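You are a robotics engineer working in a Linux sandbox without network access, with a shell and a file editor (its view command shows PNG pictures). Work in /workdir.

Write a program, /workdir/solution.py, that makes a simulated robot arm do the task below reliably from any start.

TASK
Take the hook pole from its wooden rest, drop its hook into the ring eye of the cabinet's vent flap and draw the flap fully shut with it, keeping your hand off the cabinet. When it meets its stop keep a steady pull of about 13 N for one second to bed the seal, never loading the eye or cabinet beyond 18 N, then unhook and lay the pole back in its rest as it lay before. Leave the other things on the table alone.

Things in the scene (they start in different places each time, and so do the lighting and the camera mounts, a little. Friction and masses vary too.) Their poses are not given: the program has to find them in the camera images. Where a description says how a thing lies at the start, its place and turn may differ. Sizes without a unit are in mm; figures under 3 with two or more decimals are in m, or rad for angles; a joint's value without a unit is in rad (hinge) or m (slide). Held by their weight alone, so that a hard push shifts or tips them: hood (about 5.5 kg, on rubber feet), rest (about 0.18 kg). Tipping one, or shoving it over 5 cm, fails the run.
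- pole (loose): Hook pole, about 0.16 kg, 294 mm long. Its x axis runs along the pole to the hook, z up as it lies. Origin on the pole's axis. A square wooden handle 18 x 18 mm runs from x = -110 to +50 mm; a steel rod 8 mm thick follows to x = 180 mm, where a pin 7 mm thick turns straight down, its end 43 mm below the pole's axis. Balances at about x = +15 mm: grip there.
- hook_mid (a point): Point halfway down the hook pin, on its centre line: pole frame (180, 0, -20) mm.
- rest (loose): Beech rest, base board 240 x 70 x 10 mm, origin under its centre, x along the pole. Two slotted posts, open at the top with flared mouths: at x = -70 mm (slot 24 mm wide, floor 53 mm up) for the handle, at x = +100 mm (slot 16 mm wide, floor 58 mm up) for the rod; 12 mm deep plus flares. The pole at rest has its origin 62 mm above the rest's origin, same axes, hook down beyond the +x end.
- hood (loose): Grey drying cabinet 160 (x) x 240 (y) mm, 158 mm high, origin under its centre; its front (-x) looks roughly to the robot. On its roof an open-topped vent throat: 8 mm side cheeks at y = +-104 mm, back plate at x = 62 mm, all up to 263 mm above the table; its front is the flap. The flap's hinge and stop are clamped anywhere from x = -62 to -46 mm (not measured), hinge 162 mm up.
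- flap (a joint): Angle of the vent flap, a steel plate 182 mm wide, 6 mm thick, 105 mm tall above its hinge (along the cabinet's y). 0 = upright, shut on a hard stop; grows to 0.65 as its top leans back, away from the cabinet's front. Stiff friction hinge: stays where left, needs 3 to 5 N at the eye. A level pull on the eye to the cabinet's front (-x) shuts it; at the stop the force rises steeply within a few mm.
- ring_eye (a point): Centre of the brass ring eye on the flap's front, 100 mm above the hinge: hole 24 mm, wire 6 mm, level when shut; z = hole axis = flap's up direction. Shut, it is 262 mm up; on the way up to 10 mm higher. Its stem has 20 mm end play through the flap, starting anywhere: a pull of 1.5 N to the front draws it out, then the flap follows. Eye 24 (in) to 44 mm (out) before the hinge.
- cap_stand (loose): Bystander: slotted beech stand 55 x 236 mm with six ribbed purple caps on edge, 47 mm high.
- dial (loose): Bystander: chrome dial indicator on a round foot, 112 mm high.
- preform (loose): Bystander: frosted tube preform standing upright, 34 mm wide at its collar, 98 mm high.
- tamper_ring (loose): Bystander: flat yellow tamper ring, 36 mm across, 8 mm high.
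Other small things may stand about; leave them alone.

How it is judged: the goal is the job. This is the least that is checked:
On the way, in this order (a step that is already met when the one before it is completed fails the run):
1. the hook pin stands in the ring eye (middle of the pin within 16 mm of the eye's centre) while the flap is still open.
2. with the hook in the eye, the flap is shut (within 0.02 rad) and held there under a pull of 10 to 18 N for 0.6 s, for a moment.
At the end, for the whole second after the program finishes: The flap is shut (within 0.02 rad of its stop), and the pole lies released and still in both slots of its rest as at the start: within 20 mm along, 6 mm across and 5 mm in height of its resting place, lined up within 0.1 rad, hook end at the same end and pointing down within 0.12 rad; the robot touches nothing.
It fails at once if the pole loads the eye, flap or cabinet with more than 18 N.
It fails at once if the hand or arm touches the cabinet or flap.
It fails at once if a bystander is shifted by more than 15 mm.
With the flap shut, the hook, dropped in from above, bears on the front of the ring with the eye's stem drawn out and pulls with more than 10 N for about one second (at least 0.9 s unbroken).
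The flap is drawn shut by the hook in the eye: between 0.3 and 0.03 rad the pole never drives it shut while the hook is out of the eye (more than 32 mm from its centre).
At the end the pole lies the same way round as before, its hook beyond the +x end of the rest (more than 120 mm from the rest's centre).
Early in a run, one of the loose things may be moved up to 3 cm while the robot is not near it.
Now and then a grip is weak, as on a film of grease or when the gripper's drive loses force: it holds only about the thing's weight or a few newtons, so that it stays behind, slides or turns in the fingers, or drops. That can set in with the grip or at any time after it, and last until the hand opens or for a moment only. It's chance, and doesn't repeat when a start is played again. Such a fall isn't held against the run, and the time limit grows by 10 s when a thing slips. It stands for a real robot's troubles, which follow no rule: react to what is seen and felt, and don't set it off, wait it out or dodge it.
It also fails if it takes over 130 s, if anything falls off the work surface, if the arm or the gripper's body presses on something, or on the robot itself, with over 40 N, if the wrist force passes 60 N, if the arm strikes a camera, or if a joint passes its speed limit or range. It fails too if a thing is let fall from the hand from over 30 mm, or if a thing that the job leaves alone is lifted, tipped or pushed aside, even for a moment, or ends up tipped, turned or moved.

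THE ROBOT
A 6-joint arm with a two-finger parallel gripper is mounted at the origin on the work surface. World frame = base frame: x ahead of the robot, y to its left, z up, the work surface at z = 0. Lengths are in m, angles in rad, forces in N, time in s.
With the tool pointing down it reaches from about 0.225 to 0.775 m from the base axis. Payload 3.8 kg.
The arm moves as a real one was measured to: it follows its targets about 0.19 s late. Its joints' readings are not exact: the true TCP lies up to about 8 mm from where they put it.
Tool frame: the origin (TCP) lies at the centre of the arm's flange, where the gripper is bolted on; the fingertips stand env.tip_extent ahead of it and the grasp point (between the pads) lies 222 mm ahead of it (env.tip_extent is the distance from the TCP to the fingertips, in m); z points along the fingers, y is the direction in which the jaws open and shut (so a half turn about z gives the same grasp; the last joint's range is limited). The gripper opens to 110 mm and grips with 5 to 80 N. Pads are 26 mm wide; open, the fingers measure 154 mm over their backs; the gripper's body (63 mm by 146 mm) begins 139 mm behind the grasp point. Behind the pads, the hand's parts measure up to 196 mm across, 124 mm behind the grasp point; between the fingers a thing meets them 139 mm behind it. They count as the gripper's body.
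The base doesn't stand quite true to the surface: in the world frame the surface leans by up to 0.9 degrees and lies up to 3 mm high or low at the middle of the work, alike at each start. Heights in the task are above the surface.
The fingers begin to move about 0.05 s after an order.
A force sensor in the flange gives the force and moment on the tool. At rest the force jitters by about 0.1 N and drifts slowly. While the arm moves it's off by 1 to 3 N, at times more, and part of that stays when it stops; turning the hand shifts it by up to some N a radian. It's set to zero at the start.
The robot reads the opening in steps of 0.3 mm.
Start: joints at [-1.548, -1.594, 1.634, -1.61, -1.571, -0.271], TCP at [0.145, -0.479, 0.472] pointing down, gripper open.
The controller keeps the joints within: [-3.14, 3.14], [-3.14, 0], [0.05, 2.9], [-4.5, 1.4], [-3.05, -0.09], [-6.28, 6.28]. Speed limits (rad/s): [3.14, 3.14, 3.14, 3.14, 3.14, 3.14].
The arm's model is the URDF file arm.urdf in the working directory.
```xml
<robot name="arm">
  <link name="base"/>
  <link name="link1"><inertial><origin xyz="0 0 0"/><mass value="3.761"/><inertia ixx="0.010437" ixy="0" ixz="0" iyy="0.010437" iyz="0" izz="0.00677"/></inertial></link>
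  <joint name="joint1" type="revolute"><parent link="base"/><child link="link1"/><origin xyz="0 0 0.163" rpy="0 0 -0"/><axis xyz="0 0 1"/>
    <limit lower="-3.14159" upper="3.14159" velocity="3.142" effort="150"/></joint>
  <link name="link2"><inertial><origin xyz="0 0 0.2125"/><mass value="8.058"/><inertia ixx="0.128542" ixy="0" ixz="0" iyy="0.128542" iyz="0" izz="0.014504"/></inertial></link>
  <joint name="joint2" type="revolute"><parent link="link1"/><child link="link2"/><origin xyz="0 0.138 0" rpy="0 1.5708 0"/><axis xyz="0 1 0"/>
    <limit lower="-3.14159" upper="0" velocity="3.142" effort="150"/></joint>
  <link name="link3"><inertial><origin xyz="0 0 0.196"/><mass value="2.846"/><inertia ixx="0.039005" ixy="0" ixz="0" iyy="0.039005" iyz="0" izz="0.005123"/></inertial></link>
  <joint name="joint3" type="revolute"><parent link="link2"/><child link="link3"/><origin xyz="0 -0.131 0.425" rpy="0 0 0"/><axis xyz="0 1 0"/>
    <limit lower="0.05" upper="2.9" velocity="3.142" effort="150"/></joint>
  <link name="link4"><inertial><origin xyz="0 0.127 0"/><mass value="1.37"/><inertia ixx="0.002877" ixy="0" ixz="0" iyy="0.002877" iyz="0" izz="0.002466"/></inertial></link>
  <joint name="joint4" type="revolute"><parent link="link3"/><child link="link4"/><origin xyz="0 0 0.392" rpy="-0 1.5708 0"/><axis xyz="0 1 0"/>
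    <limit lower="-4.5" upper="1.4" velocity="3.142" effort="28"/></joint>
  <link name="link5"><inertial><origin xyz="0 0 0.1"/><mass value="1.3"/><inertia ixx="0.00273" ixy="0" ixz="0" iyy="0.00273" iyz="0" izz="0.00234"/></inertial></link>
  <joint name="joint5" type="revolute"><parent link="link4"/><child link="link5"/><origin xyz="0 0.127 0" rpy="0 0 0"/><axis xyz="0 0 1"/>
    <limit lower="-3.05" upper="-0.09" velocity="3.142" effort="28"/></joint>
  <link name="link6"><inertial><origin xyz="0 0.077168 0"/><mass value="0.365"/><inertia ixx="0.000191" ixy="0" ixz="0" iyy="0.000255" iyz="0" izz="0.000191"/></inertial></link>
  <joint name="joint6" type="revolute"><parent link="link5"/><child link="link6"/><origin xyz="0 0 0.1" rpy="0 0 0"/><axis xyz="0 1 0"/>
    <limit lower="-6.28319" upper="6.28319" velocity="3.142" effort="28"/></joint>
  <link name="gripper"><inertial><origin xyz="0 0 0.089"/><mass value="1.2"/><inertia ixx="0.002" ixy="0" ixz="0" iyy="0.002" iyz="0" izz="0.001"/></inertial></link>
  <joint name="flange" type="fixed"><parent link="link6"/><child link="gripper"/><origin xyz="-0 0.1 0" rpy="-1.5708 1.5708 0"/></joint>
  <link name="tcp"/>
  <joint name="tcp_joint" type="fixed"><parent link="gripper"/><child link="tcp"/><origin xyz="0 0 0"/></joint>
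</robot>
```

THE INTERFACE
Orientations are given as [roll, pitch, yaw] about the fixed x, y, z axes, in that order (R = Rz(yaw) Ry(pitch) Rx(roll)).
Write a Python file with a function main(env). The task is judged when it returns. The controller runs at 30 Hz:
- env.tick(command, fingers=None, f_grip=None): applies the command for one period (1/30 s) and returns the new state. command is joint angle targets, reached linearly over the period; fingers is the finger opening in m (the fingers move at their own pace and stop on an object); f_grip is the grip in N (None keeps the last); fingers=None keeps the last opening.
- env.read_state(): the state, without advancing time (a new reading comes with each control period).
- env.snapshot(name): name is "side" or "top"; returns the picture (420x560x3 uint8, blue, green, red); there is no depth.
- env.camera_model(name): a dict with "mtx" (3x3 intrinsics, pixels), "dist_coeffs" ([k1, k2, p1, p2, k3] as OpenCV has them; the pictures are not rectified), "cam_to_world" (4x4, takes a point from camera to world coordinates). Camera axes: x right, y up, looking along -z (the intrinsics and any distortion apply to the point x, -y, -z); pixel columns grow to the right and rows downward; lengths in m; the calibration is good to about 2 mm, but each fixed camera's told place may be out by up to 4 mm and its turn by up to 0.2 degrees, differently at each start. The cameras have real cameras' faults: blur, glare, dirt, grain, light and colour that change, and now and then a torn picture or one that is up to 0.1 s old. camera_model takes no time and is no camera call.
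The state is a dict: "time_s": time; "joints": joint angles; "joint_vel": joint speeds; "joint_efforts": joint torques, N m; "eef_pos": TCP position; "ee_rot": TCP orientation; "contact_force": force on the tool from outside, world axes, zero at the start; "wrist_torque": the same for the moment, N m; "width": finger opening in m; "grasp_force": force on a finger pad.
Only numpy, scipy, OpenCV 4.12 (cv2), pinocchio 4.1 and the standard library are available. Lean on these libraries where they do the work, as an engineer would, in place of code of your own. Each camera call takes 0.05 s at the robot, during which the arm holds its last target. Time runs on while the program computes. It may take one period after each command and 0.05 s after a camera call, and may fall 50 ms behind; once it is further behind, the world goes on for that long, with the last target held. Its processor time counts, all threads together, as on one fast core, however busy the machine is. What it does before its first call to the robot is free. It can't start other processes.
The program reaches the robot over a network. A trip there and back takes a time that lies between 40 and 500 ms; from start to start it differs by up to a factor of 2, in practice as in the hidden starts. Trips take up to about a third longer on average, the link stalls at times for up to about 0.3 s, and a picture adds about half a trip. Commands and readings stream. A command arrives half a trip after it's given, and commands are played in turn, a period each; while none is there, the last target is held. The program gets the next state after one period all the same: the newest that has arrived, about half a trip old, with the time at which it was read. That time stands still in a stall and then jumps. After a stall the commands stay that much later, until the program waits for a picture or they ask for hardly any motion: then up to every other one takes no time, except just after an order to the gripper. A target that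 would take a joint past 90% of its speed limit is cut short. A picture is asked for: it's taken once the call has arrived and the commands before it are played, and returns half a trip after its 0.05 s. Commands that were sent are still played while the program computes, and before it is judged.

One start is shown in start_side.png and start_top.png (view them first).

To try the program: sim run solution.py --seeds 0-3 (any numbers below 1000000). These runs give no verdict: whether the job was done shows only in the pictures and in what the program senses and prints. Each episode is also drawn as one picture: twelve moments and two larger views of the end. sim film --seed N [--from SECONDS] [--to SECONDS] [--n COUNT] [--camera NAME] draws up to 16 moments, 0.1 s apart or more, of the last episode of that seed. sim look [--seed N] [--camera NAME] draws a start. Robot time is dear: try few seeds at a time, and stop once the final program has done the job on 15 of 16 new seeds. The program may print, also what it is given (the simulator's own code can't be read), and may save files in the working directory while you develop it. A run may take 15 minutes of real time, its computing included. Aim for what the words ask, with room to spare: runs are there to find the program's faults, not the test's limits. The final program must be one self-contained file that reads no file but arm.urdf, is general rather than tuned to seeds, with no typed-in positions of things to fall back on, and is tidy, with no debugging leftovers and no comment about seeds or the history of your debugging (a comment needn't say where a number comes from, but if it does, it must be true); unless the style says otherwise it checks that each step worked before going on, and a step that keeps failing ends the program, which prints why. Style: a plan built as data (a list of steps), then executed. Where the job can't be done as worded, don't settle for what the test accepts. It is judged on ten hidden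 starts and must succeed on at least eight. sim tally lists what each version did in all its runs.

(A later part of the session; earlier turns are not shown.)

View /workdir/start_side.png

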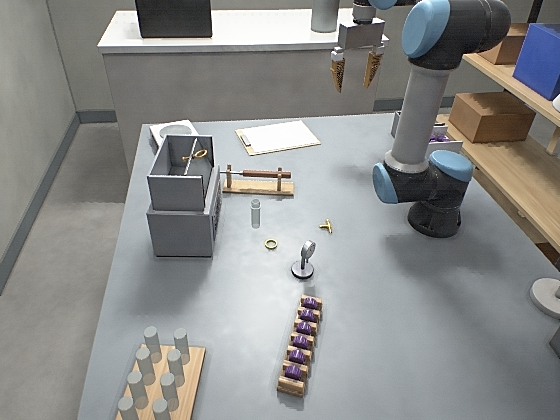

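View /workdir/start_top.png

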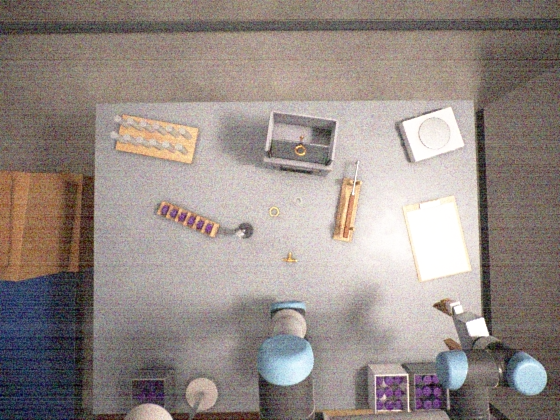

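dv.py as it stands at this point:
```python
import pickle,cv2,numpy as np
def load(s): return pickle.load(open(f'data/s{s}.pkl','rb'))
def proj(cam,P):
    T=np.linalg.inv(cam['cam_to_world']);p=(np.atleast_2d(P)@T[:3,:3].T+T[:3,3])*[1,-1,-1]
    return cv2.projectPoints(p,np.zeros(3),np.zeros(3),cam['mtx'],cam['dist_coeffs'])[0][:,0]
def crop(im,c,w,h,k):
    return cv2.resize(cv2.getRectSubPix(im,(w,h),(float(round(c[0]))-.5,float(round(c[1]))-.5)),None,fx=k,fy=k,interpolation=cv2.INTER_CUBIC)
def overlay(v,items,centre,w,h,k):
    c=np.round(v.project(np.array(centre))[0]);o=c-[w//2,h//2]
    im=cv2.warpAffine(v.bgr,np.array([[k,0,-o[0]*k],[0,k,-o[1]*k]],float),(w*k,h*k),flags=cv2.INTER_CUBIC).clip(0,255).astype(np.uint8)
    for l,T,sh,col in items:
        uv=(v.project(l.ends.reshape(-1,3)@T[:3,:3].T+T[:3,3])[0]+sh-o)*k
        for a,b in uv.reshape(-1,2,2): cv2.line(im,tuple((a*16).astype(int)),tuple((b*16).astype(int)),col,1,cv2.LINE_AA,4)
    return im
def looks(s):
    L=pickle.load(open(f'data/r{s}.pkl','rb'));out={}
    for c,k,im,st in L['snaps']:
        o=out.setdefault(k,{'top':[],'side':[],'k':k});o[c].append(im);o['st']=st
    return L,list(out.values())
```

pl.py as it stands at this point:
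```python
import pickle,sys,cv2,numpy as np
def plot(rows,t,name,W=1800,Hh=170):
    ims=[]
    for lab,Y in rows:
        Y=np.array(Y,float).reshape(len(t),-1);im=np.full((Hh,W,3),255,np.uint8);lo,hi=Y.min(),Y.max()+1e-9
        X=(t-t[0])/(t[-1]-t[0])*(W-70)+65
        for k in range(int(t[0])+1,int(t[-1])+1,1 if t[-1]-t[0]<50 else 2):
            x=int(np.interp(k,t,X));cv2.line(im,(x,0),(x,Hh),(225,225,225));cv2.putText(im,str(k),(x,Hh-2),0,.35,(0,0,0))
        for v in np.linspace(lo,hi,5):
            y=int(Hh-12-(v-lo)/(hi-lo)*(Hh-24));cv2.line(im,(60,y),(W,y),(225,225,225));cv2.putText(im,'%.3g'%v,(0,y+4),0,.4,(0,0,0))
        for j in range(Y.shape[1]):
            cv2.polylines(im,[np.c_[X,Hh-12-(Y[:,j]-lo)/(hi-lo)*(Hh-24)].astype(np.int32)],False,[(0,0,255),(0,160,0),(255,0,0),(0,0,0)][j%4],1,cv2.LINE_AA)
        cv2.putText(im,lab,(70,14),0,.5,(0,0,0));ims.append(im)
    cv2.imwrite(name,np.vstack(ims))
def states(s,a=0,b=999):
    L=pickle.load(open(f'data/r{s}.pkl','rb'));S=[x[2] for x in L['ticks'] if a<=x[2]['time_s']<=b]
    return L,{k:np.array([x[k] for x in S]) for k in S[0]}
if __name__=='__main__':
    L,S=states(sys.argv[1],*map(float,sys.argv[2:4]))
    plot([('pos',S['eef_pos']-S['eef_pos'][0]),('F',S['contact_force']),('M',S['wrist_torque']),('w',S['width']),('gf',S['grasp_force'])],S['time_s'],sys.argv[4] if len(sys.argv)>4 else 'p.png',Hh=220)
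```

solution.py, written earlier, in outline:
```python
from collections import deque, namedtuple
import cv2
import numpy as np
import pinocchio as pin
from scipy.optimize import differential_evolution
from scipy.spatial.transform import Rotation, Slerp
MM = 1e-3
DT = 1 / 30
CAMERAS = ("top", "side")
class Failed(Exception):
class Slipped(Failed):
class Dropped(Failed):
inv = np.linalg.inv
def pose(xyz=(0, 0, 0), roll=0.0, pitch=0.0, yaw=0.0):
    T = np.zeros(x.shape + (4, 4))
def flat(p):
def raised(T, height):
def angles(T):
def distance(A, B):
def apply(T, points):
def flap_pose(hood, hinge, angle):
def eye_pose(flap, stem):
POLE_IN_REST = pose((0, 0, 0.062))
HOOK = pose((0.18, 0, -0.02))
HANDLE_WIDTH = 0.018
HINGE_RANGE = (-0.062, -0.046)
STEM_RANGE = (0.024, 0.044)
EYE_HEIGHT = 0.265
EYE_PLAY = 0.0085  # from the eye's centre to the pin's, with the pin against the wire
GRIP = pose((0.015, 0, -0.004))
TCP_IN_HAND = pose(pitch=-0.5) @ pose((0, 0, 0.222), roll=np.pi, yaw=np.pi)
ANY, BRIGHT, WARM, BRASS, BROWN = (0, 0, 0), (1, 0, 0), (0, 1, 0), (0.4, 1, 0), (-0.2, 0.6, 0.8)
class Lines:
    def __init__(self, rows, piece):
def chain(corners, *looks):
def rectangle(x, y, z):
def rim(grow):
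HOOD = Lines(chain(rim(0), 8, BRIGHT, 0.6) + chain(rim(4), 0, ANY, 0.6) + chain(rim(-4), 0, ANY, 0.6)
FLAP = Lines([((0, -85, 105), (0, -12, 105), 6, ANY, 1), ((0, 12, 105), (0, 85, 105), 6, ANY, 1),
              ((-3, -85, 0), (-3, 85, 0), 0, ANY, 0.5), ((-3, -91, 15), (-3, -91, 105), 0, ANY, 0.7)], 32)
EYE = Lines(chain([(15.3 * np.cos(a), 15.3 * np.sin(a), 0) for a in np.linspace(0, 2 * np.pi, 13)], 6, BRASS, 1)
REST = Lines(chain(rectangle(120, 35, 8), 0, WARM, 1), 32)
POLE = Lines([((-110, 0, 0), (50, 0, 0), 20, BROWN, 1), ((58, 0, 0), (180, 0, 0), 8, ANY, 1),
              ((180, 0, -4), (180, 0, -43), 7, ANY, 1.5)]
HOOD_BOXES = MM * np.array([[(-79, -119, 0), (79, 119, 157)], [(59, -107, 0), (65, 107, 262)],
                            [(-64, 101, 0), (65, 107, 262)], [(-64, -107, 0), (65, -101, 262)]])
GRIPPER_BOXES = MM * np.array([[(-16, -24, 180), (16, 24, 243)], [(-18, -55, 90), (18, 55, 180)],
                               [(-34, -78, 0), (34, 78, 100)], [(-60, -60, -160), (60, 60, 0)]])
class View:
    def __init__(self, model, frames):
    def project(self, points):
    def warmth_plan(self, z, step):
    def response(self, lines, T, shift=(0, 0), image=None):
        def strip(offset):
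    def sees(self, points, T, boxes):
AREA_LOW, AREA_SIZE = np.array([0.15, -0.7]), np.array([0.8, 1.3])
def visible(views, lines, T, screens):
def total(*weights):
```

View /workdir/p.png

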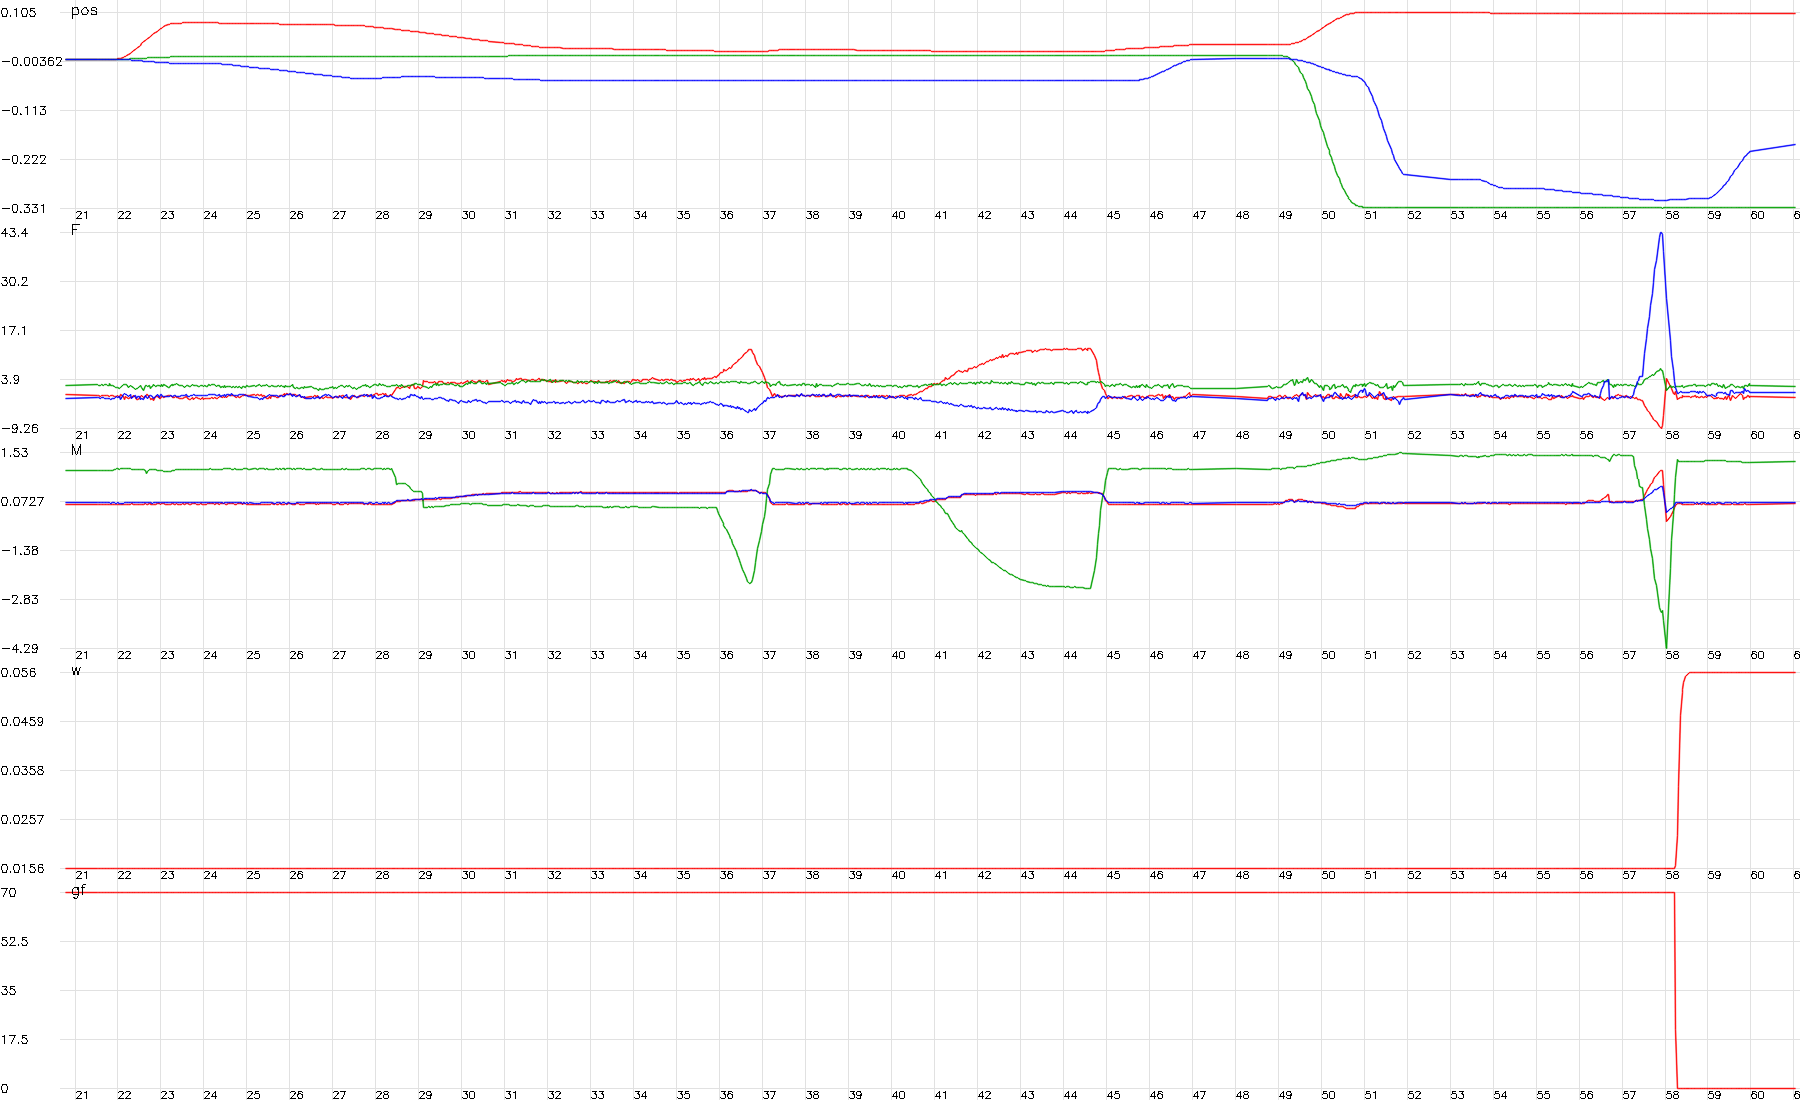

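```bash
cd /workdir; cat > t3.py <<'E'
from dv import *; from solution import *; import sys
np.set_printoptions(precision=3,suppress=True,linewidth=200)
rows=[]
for s in (2,4):
    L,K=looks(s);r=[]
    for k in (0,3):
        V={c:View(L['cam'][c],K[k][c]) for c in CAMERAS}
        if k==0: R=find_rest(V)
        C=find_cabinet(V,R.shift);print(C[:5],C.quality,C.eye[:3,3])
        if k==0: ctr=C.eye[:3,3]+[0,0,-.03]
        sh={'top':0,'side':C.shift};H=flat(C.place)
        r+=[overlay(V[c],[(FLAP,flap_pose(H,C.hinge,C.angle),sh[c],(255,0,0)),(EYE,C.eye,sh[c],(0,0,255))],ctr,90,90,5) for c in CAMERAS]
    rows.append(np.hstack(r))
cv2.imwrite('z.png',np.vstack(rows))
E
python3 t3.py
```

View /workdir/z.png

```text
(array([ 0.619,  0.11 , -0.049]), array([-0.529,  1.939]), np.float64(-0.05355998965684669), np.float64(0.39262731278443064), np.float64(0.03736658108741397)) 0.368504885584116 [0.569 0.112 0.27 ]
(array([ 0.634,  0.12 , -0.056]), array([-0.679,  1.947]), np.float64(-0.05317134887119052), np.float64(0.38299051938738715), np.float64(0.03712782983563633)) 0.37197159816111836 [0.584 0.123 0.269]
(array([ 0.714,  0.01 , -0.453]), array([-1.267,  1.532]), np.float64(-0.05238041932545245), np.float64(0.47757687087179806), np.float64(0.025522033316627616)) 0.2314655700964587 [0.688 0.022 0.265]
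(array([ 0.732,  0.   , -0.451]), array([-1.332,  1.671]), np.float64(-0.05257482592289397), np.float64(0.47211294556565236), np.float64(0.025405253821606497)) 0.23278706916607916 [0.705 0.014 0.263]
```

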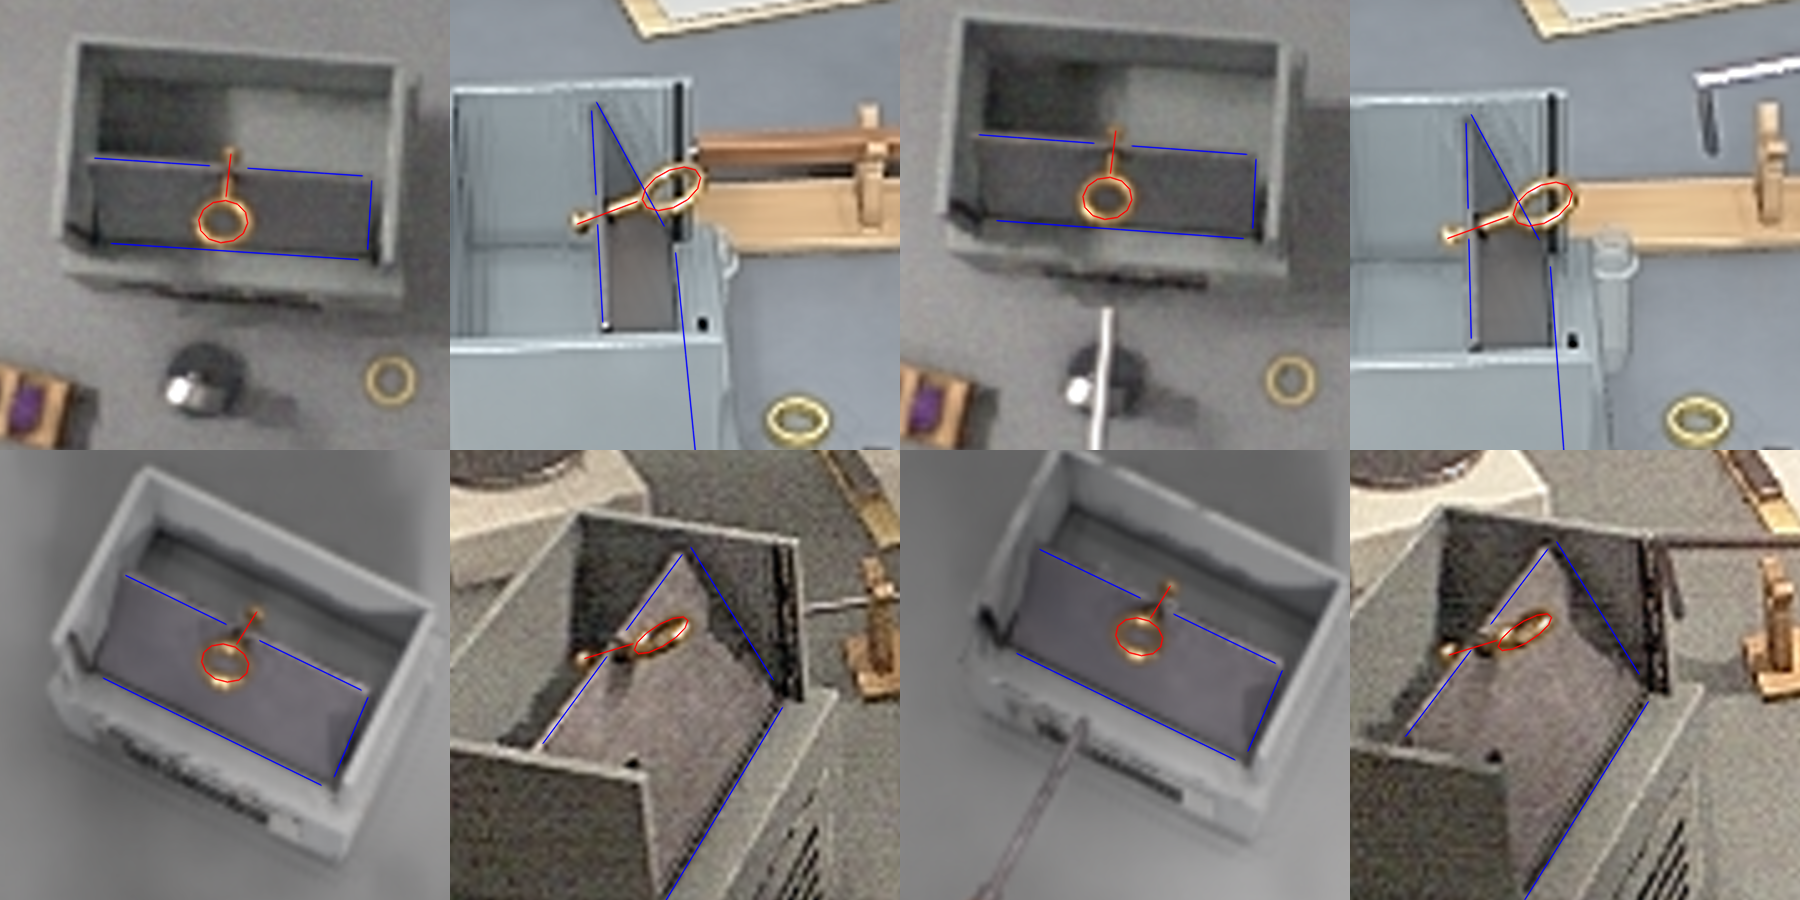

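```bash
cd /workdir; cat > t4.py <<'E'
from dv import *; from solution import *; import sys
from pl import states
np.set_printoptions(precision=3,suppress=True,linewidth=200)
ims=[]
for s in range(14):
    d=load(s);V={c:View(d['cam'][c],d['im'][c][:2]) for c in CAMERAS}
    R=find_rest(V);C=find_cabinet(V,R.shift);H=flat(C.place)
    dx=np.arange(-.02,.012,.0005);o=[]
    for y in (-95,):
        B=Lines([((0,y,190),(0,y,258),7,(-1,0,0),1)],25)
        r=V['side'].response(B,H@pose((C.hinge+dx,0,0)),C.shift).mean(1);o+=[dx[r.argmax()]*1e3,r.max()]
    B=Lines([((0,y,258),(0,y*1.01,264),7,(-1,0,0),1) for y in (-95,95)],25)
    print(s,'%.2f'%C.place[2],'%.1f'%(C.hinge*1e3),np.array(o),C.shift-R.shift)
    x,z=np.meshgrid(np.arange(-30,20,.25),np.arange(275,150,-.25))
    uv=V['side'].project(apply(H,np.c_[x.ravel()*MM+C.hinge,np.full(x.size,-.095),z.ravel()*MM]))[0]+C.shift
    im=cv2.remap(V['side'].bgr,uv.reshape(*x.shape,2).astype(np.float32),None,cv2.INTER_CUBIC).clip(0,255).astype(np.uint8);im[:,120]=(0,0,255);ims.append(im)
cv2.imwrite('z.png',np.vstack([np.hstack(ims[:7]),np.hstack(ims[7:])]))
for s in (2,4):
    L,S=states(s,37.5 if s==2 else 36.5,44.5 if s==2 else 42.8);F=S['contact_force'];M=S['wrist_torque']
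    i=np.linalg.norm(F-F[5],axis=1).argmax();dF=F[-20:].mean(0)-F[5:20].mean(0);dM=M[-20:].mean(0)-M[5:20].mean(0)
    T=pose(S['eef_pos'][-1],*S['ee_rot'][-1]);hk=(T@inv(TCP_IN_HAND)@inv(GRIP)@HOOK)[:3,3]-T[:3,3]
    print(dF,dM,[np.cross(hk+T[:3,2]*b,dF) for b in (0,.05,.1)])
E
python3 t4.py
```

View /workdir/z.png

```text
0 -0.43 -49.1 [-3.     0.748] [ 0.29  -0.491]
1 0.67 -61.5 [3.    0.956] [-0.564 -2.522]
2 -0.05 -53.6 [-5.5    0.632] [-0.283 -0.717]
3 0.48 -65.0 [-0.5    0.779] [ 0.449 -0.439]
4 -0.45 -52.5 [-3.     0.615] [-0.037 -1.217]
5 0.02 -61.3 [-5.5    0.742] [-0.123 -1.681]
6 0.05 -46.7 [-1.5    0.402] [-0.504 -1.401]
7 -0.37 -59.8 [-5.     0.764] [-1.321 -1.238]
8 0.53 -51.6 [-0.5    0.814] [ 0.425 -2.198]
9 0.43 -50.1 [-3.5    0.834] [ 0.851 -0.394]
10 0.23 -53.5 [-3.5    0.677] [ 0.177 -0.058]
11 -0.21 -59.9 [-2.5    0.658] [-0.984 -1.873]
12 0.19 -55.3 [-4.5    0.721] [ 0.07  -1.097]
13 -0.08 -60.7 [-4.5   0.73] [ 0.792 -0.818]
[12.484  0.512 -4.4  ] [ 0.324 -3.507  0.33 ] [array([ 0.157, -2.13 ,  0.197]), array([ 0.182, -2.647,  0.21 ]), array([ 0.208, -3.165,  0.222])]
[11.211 -4.957 -4.277] [-1.219 -2.941  0.046] [array([-0.884, -2.014,  0.016]), array([-1.094, -2.489,  0.016]), array([-1.304, -2.963,  0.016])]
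```

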